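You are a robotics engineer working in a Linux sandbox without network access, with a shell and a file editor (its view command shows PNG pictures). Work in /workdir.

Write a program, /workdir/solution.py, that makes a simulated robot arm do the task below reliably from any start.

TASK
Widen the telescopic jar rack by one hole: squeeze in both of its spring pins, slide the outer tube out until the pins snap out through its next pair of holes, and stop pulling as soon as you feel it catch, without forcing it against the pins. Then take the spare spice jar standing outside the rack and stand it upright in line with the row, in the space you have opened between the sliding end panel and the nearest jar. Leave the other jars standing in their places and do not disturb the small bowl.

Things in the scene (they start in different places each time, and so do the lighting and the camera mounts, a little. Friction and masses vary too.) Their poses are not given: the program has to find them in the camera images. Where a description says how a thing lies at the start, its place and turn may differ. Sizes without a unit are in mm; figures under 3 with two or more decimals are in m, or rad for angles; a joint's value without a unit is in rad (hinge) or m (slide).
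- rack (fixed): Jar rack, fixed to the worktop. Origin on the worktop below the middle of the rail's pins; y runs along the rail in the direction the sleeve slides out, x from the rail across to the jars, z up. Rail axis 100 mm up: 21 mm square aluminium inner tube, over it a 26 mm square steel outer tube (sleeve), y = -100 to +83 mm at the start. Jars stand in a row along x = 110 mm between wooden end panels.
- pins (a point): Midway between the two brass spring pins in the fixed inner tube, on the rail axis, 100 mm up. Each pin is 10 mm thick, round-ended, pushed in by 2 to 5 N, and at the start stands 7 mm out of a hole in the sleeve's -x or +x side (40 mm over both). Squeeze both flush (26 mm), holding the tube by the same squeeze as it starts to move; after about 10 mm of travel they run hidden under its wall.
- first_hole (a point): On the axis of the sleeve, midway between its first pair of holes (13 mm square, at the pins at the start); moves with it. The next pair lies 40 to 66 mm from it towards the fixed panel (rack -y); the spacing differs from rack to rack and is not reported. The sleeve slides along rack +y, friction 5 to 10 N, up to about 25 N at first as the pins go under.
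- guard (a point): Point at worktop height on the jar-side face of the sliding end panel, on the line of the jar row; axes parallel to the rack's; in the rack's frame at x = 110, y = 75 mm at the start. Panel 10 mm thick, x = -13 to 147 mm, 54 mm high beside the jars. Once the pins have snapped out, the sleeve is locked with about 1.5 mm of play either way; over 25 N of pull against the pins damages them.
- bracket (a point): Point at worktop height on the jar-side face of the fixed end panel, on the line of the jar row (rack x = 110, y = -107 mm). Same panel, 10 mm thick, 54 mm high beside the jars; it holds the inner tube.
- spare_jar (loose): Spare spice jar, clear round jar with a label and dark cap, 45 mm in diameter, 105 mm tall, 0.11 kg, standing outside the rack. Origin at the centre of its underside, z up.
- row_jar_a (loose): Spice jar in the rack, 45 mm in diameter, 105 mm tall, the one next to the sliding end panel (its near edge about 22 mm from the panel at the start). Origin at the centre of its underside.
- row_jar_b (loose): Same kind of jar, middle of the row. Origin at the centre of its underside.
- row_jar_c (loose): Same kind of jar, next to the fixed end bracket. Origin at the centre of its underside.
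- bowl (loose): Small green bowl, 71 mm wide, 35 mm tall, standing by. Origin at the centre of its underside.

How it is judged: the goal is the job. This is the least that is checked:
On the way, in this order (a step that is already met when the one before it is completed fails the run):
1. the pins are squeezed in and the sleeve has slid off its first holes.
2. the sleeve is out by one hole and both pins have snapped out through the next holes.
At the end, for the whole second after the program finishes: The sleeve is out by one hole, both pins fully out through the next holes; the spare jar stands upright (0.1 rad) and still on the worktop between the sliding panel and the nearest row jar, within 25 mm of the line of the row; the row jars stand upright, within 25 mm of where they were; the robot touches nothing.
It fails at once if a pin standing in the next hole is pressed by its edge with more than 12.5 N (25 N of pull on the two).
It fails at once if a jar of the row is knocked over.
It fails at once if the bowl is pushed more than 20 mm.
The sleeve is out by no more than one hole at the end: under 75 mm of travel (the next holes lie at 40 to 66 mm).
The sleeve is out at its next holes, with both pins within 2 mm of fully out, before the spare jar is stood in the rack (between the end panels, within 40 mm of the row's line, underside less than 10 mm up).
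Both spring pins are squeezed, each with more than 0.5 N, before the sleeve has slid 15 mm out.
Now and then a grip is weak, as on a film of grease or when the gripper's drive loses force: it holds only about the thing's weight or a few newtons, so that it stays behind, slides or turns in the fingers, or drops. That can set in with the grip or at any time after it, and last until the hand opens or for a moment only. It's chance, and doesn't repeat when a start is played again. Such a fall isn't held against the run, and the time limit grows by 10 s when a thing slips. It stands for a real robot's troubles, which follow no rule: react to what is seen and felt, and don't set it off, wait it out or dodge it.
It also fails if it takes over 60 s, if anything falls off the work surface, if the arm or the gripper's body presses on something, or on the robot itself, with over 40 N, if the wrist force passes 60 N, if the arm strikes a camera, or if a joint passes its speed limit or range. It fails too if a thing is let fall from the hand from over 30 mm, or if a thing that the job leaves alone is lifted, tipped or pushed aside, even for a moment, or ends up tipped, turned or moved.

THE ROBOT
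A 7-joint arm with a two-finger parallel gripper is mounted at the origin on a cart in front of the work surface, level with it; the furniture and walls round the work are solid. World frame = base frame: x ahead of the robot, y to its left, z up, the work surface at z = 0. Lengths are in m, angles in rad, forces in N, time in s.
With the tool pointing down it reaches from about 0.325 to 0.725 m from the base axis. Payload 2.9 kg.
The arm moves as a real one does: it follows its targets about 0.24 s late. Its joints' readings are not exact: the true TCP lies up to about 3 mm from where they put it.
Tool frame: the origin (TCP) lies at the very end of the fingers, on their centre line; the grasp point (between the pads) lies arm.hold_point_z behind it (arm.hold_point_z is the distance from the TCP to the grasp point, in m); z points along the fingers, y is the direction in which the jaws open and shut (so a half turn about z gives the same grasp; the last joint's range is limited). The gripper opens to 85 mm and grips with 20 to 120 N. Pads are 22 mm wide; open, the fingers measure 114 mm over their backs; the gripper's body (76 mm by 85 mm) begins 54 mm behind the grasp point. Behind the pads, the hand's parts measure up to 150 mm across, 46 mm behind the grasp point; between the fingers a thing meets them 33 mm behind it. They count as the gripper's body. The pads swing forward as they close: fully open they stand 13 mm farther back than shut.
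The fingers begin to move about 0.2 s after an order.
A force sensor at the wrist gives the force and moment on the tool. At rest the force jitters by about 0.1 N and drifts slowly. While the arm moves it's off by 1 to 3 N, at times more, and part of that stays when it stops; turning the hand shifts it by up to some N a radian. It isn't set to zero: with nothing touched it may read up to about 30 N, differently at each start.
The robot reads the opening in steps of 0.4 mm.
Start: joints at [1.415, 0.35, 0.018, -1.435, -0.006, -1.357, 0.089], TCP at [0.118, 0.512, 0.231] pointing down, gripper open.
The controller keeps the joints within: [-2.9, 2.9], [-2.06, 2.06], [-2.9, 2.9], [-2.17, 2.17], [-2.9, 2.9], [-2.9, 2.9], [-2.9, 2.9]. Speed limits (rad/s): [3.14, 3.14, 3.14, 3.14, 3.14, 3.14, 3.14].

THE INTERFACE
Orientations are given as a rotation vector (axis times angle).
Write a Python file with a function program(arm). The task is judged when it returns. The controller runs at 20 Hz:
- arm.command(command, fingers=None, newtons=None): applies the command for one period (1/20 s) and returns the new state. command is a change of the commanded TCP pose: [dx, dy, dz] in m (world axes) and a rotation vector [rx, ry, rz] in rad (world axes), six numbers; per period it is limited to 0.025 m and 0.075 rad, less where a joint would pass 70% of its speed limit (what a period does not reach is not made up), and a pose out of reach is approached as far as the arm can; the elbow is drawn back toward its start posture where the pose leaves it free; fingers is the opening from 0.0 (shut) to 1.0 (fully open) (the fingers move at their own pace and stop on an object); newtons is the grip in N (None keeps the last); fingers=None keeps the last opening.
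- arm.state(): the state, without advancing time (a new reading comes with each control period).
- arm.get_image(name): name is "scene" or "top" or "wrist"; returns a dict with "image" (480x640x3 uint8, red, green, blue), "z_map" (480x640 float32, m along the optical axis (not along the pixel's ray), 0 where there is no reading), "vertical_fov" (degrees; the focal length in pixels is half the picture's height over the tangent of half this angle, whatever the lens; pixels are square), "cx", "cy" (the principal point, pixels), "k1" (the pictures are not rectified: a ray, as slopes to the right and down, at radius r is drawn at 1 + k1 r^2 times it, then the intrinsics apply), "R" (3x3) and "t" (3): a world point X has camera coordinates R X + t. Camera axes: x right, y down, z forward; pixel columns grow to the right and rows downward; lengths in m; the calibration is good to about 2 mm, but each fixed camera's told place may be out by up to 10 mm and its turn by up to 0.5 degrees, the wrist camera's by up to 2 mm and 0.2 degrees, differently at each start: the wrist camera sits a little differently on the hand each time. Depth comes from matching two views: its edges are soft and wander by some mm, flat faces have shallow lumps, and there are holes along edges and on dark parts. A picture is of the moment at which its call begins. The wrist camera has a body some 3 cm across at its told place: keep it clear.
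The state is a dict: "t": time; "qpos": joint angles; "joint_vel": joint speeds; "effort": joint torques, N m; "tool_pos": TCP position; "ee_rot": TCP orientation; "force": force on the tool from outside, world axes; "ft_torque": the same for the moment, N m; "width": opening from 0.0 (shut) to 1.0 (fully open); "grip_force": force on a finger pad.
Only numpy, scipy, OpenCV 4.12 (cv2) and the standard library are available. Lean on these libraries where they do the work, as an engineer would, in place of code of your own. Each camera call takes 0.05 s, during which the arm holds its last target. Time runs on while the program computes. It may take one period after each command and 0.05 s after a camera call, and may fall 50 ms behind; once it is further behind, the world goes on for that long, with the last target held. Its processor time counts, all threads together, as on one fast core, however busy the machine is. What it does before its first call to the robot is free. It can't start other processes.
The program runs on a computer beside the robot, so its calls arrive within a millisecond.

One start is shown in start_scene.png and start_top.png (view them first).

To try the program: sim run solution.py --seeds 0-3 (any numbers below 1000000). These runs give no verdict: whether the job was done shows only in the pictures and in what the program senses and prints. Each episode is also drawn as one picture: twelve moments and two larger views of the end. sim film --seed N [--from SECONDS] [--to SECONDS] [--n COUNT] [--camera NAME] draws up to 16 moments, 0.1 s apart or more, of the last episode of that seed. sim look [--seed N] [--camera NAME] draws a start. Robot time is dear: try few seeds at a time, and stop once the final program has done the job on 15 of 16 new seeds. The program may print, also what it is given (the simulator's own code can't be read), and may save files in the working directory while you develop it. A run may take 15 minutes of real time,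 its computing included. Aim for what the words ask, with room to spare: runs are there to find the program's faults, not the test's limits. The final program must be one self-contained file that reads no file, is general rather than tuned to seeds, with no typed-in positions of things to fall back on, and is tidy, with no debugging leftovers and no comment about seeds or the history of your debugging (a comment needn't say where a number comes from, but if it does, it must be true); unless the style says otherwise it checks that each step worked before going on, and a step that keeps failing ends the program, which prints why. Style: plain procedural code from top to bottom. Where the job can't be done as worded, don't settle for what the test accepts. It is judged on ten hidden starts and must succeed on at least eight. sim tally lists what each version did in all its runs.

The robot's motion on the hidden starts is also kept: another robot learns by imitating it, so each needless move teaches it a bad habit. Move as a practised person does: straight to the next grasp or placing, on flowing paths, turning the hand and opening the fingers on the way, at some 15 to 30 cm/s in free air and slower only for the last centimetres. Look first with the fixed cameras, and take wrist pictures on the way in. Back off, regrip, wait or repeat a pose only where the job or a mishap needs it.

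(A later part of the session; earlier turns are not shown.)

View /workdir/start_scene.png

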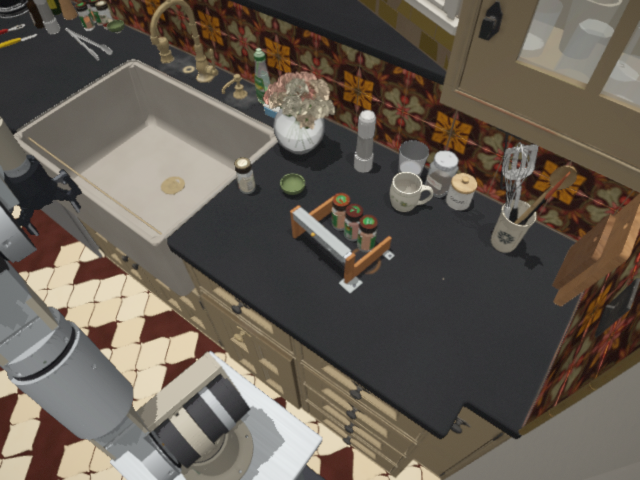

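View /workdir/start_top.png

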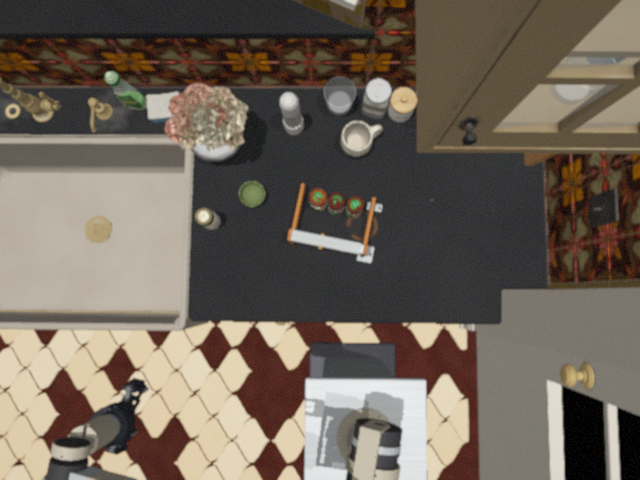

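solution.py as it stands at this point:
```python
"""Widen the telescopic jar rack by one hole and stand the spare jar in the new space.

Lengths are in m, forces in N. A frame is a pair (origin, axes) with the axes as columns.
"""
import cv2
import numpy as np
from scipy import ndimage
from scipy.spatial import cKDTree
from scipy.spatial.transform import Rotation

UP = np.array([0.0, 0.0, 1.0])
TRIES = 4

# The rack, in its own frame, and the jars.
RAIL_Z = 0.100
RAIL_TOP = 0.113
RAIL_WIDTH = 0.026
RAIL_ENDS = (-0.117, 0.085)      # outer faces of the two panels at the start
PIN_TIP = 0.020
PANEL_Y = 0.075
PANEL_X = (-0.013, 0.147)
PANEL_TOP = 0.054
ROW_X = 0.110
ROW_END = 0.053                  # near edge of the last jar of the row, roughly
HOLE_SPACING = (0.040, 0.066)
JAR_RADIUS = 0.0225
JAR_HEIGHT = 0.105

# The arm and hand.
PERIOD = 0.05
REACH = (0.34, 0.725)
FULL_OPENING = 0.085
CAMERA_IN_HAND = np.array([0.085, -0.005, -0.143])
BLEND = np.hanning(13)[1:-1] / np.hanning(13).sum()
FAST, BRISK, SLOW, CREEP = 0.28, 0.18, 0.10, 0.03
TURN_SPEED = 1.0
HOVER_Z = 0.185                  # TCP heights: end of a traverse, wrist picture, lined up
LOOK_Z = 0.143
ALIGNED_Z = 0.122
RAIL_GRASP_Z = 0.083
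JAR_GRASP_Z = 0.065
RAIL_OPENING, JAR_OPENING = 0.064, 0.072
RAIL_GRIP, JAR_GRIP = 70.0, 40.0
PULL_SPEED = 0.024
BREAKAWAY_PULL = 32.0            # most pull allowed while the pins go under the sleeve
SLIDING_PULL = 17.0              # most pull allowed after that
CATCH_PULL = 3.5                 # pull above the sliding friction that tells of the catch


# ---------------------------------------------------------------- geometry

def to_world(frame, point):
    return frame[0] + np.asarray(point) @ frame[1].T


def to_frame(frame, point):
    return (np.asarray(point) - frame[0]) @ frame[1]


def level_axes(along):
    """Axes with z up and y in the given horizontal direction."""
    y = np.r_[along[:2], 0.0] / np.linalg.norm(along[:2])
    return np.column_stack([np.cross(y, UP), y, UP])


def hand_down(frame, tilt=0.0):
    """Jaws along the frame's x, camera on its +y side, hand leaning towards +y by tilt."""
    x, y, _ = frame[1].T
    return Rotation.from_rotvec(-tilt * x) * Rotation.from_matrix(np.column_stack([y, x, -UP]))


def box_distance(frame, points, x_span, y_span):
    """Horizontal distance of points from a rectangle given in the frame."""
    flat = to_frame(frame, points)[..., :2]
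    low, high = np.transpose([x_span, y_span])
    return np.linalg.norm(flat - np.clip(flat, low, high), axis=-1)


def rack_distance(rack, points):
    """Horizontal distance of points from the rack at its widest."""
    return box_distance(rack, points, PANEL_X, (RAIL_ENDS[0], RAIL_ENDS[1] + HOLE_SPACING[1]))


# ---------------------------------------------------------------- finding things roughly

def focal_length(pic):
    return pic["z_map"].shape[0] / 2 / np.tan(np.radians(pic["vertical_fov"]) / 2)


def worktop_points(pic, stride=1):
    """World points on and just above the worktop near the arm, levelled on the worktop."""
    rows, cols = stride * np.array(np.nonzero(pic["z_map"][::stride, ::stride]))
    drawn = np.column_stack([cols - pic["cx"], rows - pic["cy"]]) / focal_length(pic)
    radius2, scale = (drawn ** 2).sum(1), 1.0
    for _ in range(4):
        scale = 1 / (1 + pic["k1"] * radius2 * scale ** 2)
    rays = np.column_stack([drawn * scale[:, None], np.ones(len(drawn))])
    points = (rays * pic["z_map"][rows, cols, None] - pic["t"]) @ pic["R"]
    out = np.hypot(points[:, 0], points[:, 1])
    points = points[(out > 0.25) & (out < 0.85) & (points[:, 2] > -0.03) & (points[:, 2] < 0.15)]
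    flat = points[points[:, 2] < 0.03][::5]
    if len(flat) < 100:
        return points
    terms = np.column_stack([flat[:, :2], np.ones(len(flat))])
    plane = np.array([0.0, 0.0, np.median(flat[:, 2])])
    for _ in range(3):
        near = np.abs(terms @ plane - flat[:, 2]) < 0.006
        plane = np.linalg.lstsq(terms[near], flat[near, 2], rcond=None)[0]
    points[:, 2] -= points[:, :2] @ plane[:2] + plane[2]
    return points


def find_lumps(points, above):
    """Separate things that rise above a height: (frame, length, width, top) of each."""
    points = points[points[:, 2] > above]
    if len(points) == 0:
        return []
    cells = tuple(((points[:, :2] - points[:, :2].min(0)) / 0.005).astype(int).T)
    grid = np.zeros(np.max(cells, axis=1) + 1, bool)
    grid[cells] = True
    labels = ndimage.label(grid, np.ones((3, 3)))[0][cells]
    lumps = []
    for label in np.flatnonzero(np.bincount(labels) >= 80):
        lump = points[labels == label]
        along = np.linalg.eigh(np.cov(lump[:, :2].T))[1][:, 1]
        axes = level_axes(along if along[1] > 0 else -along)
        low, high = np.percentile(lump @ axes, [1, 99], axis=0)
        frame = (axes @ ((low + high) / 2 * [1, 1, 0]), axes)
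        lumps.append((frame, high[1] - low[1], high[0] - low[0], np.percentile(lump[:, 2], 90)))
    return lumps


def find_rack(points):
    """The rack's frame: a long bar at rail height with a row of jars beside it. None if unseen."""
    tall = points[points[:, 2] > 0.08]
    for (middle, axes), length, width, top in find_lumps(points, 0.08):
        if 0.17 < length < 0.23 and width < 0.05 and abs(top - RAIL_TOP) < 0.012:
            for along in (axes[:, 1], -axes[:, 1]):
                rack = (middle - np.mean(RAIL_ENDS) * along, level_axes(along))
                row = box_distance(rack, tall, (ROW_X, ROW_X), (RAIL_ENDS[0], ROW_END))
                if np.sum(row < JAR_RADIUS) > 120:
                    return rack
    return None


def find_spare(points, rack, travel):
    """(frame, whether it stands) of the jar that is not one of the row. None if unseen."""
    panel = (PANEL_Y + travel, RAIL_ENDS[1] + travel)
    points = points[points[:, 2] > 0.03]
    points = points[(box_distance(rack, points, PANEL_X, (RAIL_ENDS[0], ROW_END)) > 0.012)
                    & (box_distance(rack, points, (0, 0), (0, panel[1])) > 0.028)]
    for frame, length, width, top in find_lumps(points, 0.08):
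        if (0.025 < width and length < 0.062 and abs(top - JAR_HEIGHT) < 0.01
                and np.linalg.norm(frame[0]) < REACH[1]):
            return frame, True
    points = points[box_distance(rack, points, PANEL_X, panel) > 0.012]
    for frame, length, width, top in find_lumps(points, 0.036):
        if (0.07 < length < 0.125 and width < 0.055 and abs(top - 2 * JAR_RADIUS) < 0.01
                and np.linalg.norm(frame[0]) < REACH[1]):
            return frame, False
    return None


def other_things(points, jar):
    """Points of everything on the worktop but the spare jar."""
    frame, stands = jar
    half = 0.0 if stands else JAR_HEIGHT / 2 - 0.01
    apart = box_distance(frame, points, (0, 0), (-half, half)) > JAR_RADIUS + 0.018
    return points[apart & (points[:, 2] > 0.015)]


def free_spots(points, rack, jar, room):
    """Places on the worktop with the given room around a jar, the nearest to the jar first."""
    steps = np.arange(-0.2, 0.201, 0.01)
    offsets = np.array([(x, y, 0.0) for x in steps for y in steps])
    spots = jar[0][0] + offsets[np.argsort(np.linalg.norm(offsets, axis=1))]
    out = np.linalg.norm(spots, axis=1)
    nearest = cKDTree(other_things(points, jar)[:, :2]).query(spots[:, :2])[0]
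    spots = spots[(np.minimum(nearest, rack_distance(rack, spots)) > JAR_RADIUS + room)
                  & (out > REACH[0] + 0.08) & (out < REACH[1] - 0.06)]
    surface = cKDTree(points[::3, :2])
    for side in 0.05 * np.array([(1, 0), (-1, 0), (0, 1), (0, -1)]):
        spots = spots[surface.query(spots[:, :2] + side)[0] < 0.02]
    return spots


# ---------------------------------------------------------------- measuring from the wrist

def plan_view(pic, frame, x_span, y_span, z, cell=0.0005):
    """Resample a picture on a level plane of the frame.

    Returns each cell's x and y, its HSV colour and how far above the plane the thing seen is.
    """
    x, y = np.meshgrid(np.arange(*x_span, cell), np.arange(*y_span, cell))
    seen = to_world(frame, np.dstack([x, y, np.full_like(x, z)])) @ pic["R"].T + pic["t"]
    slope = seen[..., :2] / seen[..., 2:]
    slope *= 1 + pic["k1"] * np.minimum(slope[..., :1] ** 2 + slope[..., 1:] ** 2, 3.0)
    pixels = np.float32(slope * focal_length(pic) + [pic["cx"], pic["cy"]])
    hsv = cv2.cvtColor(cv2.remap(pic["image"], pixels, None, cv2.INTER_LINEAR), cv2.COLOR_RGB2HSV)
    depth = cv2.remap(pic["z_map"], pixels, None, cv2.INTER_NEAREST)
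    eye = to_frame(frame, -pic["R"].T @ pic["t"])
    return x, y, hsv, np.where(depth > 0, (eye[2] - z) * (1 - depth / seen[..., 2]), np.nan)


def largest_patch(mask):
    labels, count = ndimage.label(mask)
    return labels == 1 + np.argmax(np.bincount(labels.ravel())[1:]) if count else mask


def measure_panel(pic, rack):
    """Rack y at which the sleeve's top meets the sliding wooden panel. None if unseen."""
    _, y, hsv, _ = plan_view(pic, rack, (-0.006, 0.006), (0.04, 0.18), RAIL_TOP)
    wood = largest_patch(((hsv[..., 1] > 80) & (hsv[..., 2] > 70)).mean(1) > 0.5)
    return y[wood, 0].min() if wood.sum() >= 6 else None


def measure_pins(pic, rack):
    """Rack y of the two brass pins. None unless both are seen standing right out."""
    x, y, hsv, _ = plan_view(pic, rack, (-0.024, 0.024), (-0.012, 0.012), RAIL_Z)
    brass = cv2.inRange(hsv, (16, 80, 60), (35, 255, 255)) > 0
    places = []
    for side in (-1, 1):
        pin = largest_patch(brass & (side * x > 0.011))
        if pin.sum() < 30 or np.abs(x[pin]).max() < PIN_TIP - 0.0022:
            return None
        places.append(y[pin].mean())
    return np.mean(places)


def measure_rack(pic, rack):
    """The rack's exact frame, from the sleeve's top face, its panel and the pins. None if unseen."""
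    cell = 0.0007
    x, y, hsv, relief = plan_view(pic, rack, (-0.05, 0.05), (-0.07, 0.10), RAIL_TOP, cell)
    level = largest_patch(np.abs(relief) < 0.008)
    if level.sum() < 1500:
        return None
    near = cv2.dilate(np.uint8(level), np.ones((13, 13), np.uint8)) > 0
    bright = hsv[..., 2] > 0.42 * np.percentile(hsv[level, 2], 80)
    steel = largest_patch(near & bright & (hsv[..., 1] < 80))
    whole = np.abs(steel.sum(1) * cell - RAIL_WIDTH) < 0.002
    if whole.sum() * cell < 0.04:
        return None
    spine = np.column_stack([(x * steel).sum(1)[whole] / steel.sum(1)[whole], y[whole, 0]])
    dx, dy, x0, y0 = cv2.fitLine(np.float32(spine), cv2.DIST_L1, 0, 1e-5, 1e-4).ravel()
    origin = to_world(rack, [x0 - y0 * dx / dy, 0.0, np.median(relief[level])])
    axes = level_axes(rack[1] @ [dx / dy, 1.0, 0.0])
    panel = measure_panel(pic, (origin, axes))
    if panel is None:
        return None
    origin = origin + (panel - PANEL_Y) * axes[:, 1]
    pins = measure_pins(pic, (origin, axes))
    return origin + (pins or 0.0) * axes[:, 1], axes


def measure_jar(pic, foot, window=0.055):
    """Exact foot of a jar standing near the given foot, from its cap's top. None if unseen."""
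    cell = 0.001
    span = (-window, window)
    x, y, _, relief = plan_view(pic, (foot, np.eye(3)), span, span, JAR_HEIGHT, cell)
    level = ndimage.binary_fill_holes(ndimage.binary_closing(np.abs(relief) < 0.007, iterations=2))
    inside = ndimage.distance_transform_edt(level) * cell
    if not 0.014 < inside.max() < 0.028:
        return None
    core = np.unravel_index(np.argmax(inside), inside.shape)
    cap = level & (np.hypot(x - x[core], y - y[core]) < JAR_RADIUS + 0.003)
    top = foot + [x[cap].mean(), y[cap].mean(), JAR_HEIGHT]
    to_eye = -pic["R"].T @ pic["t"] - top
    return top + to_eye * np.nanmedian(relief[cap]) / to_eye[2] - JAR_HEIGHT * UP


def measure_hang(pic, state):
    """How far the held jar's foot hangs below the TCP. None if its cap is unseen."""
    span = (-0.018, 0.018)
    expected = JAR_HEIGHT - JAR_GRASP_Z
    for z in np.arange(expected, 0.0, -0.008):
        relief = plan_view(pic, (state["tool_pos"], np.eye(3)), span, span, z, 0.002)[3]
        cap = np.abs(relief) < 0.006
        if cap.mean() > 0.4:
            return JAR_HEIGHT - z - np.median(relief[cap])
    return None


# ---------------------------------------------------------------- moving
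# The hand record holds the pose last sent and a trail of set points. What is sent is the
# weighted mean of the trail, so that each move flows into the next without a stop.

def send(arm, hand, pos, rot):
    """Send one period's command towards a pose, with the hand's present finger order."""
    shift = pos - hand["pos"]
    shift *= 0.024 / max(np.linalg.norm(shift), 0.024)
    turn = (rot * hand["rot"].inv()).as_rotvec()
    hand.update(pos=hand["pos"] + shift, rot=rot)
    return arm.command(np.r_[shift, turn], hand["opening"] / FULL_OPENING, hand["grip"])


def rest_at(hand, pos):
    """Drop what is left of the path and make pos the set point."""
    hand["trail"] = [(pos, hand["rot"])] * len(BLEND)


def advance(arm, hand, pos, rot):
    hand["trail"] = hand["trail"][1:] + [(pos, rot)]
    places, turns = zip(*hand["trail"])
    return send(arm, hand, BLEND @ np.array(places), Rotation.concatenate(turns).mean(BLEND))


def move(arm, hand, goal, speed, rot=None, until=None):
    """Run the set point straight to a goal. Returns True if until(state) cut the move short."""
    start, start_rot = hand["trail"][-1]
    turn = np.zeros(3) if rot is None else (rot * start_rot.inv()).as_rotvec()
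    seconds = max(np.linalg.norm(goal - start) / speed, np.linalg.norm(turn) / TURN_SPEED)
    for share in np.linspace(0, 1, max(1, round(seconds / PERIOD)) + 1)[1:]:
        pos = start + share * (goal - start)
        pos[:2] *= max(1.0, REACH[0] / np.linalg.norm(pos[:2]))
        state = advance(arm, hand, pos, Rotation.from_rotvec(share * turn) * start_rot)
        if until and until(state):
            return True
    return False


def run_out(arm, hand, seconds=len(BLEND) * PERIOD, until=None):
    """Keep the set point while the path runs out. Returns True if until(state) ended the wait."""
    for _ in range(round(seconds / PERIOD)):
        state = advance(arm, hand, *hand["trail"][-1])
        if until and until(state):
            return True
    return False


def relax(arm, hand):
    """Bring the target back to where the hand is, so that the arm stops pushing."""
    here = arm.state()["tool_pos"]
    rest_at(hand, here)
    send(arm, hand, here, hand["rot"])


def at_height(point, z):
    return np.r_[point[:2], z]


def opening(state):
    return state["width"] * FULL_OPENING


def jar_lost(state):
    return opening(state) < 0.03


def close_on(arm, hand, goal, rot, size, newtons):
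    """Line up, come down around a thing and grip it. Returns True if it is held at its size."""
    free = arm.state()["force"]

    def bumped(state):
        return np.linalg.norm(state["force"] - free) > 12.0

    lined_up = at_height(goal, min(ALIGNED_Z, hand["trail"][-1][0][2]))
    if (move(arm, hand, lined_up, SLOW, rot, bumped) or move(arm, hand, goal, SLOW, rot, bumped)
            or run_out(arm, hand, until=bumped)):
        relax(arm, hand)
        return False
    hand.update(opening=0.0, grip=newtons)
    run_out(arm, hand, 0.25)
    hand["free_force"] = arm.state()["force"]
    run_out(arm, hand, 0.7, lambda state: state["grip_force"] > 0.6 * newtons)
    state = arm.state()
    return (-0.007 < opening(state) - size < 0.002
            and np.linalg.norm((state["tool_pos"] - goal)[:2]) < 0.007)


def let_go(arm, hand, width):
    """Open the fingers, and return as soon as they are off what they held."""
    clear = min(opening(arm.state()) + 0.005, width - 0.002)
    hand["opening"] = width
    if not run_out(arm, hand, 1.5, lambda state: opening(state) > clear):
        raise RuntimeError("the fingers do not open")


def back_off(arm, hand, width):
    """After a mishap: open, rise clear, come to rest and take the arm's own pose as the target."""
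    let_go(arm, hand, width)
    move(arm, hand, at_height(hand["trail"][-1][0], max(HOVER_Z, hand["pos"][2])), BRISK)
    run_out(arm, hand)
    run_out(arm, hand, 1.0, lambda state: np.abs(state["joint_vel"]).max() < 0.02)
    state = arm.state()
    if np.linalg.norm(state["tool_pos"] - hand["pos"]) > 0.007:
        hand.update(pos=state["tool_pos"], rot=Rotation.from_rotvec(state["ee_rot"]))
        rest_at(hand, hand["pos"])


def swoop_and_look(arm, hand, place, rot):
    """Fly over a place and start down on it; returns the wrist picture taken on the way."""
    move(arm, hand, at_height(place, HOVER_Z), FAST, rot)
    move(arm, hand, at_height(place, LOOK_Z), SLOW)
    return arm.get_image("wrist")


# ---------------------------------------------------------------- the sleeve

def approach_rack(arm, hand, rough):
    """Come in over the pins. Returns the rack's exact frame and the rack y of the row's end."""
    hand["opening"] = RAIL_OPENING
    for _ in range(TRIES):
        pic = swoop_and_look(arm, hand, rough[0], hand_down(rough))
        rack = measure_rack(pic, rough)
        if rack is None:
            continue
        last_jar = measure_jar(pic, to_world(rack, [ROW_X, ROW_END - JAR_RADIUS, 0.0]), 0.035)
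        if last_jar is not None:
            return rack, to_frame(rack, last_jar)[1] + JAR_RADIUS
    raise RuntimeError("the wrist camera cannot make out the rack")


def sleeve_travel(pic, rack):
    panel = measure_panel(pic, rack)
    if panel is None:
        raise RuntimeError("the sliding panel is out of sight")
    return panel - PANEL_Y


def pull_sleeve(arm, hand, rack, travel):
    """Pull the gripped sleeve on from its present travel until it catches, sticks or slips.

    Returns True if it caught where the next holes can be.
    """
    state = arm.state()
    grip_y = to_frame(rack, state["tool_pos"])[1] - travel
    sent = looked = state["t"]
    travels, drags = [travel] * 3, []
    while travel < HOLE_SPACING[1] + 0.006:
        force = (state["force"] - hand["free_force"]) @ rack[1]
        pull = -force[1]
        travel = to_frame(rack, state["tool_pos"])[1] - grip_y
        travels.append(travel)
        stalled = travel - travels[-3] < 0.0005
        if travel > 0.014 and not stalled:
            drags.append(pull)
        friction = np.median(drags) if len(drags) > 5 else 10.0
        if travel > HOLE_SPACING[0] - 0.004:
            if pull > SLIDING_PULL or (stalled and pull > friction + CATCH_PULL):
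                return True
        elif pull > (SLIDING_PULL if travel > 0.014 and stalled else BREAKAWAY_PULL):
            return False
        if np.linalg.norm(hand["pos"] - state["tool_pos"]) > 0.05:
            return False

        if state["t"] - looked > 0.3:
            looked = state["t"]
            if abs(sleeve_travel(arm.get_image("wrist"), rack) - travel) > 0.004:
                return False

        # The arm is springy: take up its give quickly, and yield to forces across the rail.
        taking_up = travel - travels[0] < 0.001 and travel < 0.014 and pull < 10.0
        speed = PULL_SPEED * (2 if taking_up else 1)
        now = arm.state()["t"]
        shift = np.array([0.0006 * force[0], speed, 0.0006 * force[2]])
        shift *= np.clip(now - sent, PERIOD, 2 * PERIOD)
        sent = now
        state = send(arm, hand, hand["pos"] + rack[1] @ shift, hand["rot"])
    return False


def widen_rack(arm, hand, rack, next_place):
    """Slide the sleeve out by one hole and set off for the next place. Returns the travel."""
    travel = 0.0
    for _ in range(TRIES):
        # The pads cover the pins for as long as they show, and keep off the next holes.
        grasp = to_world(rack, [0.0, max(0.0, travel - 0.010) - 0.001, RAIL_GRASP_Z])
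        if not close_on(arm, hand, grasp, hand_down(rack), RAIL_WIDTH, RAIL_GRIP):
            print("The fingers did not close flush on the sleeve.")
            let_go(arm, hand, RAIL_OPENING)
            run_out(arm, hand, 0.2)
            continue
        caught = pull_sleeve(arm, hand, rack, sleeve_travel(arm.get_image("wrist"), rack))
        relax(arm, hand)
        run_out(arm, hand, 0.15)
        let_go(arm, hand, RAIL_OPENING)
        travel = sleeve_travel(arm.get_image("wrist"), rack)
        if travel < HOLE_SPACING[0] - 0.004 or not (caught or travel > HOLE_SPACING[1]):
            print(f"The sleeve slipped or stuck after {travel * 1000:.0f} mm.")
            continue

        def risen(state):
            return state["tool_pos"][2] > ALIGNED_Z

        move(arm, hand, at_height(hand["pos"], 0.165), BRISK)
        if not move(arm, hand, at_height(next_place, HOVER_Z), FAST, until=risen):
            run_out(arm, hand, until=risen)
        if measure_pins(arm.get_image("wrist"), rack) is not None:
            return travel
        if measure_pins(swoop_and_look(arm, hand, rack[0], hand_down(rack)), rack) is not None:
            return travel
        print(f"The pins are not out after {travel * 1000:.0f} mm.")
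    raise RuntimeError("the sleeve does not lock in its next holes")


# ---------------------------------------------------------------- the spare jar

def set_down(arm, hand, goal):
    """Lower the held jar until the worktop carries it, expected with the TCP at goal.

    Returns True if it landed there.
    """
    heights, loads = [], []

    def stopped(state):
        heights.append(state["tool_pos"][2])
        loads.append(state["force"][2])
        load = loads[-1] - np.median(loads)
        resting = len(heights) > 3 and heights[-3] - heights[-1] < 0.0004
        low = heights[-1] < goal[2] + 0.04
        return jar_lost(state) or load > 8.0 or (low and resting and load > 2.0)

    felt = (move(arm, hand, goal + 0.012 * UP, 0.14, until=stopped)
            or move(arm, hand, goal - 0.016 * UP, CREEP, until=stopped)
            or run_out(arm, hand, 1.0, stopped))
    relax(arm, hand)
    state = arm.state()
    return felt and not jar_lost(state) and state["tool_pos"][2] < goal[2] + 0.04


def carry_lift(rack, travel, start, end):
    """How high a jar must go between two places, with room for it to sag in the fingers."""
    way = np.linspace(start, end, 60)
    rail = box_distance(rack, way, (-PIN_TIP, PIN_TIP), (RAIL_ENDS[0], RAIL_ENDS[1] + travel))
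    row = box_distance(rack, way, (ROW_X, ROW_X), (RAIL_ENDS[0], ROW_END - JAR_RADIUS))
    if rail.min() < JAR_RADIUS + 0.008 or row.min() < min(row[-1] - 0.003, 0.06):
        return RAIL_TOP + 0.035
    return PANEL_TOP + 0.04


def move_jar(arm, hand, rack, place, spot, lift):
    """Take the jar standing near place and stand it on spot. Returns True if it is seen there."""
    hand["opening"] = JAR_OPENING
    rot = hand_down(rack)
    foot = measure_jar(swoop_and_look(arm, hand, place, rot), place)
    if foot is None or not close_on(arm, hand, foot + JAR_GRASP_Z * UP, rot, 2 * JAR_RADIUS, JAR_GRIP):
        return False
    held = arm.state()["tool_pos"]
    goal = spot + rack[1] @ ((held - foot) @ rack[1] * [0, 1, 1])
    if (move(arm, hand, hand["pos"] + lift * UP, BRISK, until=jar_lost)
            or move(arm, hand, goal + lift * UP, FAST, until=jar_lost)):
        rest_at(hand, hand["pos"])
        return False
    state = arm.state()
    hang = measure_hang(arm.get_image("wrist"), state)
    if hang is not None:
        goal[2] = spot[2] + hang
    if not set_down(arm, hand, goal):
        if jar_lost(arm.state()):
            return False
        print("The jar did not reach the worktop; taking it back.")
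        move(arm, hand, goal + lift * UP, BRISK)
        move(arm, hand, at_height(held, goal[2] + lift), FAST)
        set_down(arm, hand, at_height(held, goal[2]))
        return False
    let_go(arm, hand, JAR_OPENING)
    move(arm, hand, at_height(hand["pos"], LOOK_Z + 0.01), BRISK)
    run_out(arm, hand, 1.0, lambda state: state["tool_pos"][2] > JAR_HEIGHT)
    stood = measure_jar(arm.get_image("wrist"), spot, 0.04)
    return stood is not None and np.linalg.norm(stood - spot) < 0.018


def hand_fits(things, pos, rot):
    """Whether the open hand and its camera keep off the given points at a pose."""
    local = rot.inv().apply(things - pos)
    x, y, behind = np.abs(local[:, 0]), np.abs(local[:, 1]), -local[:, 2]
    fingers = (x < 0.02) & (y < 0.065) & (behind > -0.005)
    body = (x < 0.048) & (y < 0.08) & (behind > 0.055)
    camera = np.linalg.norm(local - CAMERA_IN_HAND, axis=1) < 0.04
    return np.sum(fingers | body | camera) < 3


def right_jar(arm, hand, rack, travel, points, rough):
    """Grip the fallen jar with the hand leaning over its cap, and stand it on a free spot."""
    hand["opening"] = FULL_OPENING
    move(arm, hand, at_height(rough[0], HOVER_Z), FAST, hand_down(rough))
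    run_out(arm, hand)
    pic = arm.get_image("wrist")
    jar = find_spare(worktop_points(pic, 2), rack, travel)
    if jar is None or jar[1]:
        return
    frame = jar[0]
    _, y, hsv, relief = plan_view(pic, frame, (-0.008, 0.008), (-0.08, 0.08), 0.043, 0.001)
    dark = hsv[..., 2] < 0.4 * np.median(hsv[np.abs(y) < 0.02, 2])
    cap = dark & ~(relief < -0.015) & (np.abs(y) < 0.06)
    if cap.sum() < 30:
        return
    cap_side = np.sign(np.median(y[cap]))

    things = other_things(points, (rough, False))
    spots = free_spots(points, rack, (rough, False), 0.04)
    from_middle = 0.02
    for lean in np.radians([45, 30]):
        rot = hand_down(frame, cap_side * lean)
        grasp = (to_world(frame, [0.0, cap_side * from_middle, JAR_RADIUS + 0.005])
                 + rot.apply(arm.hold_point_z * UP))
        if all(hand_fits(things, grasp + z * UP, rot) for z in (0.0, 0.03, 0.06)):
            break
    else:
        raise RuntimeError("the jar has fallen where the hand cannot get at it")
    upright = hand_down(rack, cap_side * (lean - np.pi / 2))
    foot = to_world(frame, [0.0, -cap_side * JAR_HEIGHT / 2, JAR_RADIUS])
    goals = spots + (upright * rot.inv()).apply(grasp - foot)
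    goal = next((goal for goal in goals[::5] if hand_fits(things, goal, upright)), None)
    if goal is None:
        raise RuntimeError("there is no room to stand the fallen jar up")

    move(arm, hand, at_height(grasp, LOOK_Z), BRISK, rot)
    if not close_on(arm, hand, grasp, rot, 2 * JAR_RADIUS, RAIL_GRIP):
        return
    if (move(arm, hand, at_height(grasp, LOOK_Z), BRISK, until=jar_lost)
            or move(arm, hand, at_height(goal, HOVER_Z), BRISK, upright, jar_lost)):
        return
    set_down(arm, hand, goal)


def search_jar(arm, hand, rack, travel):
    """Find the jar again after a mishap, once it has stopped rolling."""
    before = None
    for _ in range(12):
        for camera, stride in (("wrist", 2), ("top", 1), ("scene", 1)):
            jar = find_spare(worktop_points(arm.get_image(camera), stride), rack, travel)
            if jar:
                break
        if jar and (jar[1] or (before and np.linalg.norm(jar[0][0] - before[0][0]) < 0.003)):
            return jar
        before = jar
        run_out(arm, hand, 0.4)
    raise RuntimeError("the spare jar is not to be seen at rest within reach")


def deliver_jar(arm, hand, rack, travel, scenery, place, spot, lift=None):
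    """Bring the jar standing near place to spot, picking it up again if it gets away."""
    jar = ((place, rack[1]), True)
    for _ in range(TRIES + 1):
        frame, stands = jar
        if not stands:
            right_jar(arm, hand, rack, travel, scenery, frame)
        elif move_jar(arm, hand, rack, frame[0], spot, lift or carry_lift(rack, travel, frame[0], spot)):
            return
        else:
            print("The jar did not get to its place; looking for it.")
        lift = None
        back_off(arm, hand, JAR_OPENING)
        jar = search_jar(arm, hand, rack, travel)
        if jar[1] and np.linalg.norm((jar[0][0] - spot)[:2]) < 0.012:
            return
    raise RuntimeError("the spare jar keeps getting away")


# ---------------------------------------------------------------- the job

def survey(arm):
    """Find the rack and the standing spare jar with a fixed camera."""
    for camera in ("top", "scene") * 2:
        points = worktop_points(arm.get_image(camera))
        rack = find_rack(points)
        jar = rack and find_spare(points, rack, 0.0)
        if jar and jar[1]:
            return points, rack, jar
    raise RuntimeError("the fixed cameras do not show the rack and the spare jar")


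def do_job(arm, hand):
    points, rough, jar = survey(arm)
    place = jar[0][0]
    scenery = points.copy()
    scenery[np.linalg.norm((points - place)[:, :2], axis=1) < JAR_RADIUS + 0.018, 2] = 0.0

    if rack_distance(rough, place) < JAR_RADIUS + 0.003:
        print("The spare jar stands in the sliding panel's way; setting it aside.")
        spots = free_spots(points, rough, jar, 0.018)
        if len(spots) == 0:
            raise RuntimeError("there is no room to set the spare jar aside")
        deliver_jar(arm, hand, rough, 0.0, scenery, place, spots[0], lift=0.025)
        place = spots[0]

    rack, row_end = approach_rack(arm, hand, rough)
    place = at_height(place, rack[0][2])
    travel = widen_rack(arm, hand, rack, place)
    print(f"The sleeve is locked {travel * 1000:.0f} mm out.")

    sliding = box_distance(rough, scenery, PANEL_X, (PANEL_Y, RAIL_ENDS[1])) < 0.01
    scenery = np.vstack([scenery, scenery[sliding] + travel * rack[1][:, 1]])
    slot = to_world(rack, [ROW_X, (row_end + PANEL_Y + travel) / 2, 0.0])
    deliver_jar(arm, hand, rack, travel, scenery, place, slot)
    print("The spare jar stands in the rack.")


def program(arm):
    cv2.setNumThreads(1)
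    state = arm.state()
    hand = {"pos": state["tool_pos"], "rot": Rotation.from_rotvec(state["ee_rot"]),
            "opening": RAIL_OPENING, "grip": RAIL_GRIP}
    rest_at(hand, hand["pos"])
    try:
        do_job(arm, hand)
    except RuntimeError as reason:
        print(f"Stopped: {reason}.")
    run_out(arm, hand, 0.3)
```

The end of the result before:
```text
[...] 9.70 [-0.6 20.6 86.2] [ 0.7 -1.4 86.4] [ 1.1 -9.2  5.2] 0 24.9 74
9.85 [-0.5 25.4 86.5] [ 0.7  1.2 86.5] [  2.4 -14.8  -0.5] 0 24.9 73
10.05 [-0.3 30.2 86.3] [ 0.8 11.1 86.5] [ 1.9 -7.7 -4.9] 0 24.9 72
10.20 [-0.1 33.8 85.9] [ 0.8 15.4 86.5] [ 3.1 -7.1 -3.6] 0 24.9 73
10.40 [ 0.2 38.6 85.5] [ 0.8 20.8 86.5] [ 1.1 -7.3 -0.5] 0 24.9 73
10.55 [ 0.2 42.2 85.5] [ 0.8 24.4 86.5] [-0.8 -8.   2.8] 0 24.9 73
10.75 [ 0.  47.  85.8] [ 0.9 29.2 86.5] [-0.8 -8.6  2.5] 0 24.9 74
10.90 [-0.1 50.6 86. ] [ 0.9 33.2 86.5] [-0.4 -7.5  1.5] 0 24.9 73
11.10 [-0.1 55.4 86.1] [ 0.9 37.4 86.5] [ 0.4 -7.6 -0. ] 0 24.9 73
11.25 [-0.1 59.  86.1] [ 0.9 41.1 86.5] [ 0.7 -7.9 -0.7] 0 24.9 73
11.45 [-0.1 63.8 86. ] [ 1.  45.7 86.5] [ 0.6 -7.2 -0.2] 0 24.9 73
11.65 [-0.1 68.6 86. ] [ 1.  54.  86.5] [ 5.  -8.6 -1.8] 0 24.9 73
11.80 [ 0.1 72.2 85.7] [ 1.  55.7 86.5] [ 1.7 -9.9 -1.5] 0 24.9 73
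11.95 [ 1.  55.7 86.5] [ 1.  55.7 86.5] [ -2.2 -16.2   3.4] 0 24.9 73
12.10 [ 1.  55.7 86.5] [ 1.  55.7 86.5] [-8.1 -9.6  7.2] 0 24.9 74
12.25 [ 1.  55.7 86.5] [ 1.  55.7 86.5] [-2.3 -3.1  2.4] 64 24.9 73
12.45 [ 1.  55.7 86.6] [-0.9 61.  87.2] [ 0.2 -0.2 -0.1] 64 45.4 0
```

```bash
cd /workdir; python3 - <<'E'
s=open('solution.py').read()
def rep(a,b):
    global s
    assert s.count(a)==1,a
    s=s.replace(a,b)
rep("0.28, 0.18, 0.10, 0.03","0.28, 0.18, 0.10, 0.015")
rep("PULL_SPEED = 0.024\n","TAKE_UP_SPEED, PULL_SPEED, FEEL_SPEED = 0.05, 0.028, 0.012\n")
rep("PANEL_Y = 0.075\n","PANEL_Y = 0.075\nSLEEVE_SHOWS = 0.0765            # where the sleeve's top is seen to meet the panel at the start\n")
rep("(panel - PANEL_Y) * axes","(panel - SLEEVE_SHOWS - travel) * axes")
rep("def measure_rack(pic, rack):","def measure_rack(pic, rack, travel=0.0):")
rep("return panel - PANEL_Y","return panel - SLEEVE_SHOWS")
rep("""        taking_up = travel - travels[0] < 0.001 and travel < 0.014 and pull < 10.0
        speed = PULL_SPEED * (2 if taking_up else 1)
""","""        speed = np.interp(HOLE_SPACING[0] - travel, [0.011, 0.016], [FEEL_SPEED, PULL_SPEED])
        if travel < 0.014 and travel - travels[0] < 0.001 and pull < 10.0:
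            speed = TAKE_UP_SPEED
""")
rep("""            let_go(arm, hand, RAIL_OPENING)
            run_out(arm, hand, 0.2)
            continue
""","""            let_go(arm, hand, RAIL_OPENING)
            if np.linalg.norm(arm.state()["tool_pos"] - grasp) > 0.007:
                back_off(arm, hand, RAIL_OPENING)
                pic = swoop_and_look(arm, hand, grasp, hand_down(rack))
                rack = measure_rack(pic, rack, travel) or rack
            continue
""")
rep("""        low = heights[-1] < goal[2] + 0.04
        return jar_lost(state) or load > 8.0 or (low and resting and load > 2.0)
""","""        left = heights[-1] - goal[2]
        landing = left < 0.0015 or (left < 0.04 and resting)
        return jar_lost(state) or load > (2.5 if landing else 8.0)
""")
rep("goal + 0.012 * UP, 0.14","goal + 0.006 * UP, 0.14")
open('solution.py','w').write(s)
E
cat solution.py rec.py > dev.py; sim run dev.py --seeds 8,9,11,14,16,22,25,33
```

```text
seed 8: ran (17.85 s)
  peaks (forces smoothed over 0.04 s; joint_speed as a share of its limit): {'wrist_N': 16.85, 'joint_speed': 0.29}
  printed:
    The sleeve is locked 66 mm out.
    The spare jar stands in the rack.
    data/r_14309.pkl
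seed 9: ran (23.05 s, 0.1 s of it while the program computed)
  peaks (forces smoothed over 0.04 s; joint_speed as a share of its limit): {'wrist_N': 17.96, 'joint_speed': 0.24}
  printed:
    The spare jar stands in the sliding panel's way; setting it aside.
    The sleeve is locked 61 mm out.
    The spare jar stands in the rack.
    data/r_39209.pkl
seed 11: ran (16.85 s)
  peaks (forces smoothed over 0.04 s; joint_speed as a share of its limit): {'wrist_N': 22.82, 'joint_speed': 0.24}
  printed:
    The sleeve is locked 46 mm out.
    The spare jar stands in the rack.
    data/r_65995.pkl
seed 14: ran (18.05 s)
  peaks (forces smoothed over 0.04 s; joint_speed as a share of its limit): {'wrist_N': 17.5, 'joint_speed': 0.26}
  printed:
    The sleeve is locked 58 mm out.
    The spare jar stands in the rack.
    data/r_94144.pkl
seed 16: ran (21.1 s)
  peaks (forces smoothed over 0.04 s; joint_speed as a share of its limit): {'wrist_N': 19.3, 'joint_speed': 0.23}
  printed:
    The sleeve slipped or stuck after 65 mm.
    The sleeve is locked 79 mm out.
    The spare jar stands in the rack.
    data/r_90995.pkl
seed 22: ran (18.8 s)
  peaks (forces smoothed over 0.04 s; joint_speed as a share of its limit): {'wrist_N': 26.56, 'joint_speed': 0.35}
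  printed:
    The sleeve is locked 53 mm out.
    The spare jar stands in the rack.
    data/r_47277.pkl
seed 25: ran (21.7 s)
  peaks (forces smoothed over 0.04 s; joint_speed as a share of its limit): {'wrist_N': 22.3, 'joint_speed': 0.33}
  printed:
    The sleeve is locked 41 mm out.
    The jar did not get to its place; looking for it.
    The spare jar stands in the rack.
    data/r_5864.pkl
seed 33: ran (18.85 s)
  peaks (forces smoothed over 0.04 s; joint_speed as a share of its limit): {'wrist_N': 15.96, 'joint_speed': 0.26}
  printed:
    The sleeve is locked 59 mm out.
    The spare jar stands in the rack.
    data/r_79169.pkl
seed 8 drawn, picture: /workdir/pics/film_21_8.png
seed 9 drawn, picture: /workdir/pics/film_21_9.png
seed 11 drawn, picture: /workdir/pics/film_21_11.png
seed 14 drawn, picture: /workdir/pics/film_21_14.png
seed 16 drawn, picture: /workdir/pics/film_21_16.png
seed 22 drawn, picture: /workdir/pics/film_21_22.png
seed 25 drawn, picture: /workdir/pics/film_21_25.png
seed 33 drawn, picture: /workdir/pics/film_21_33.png
8 run
```

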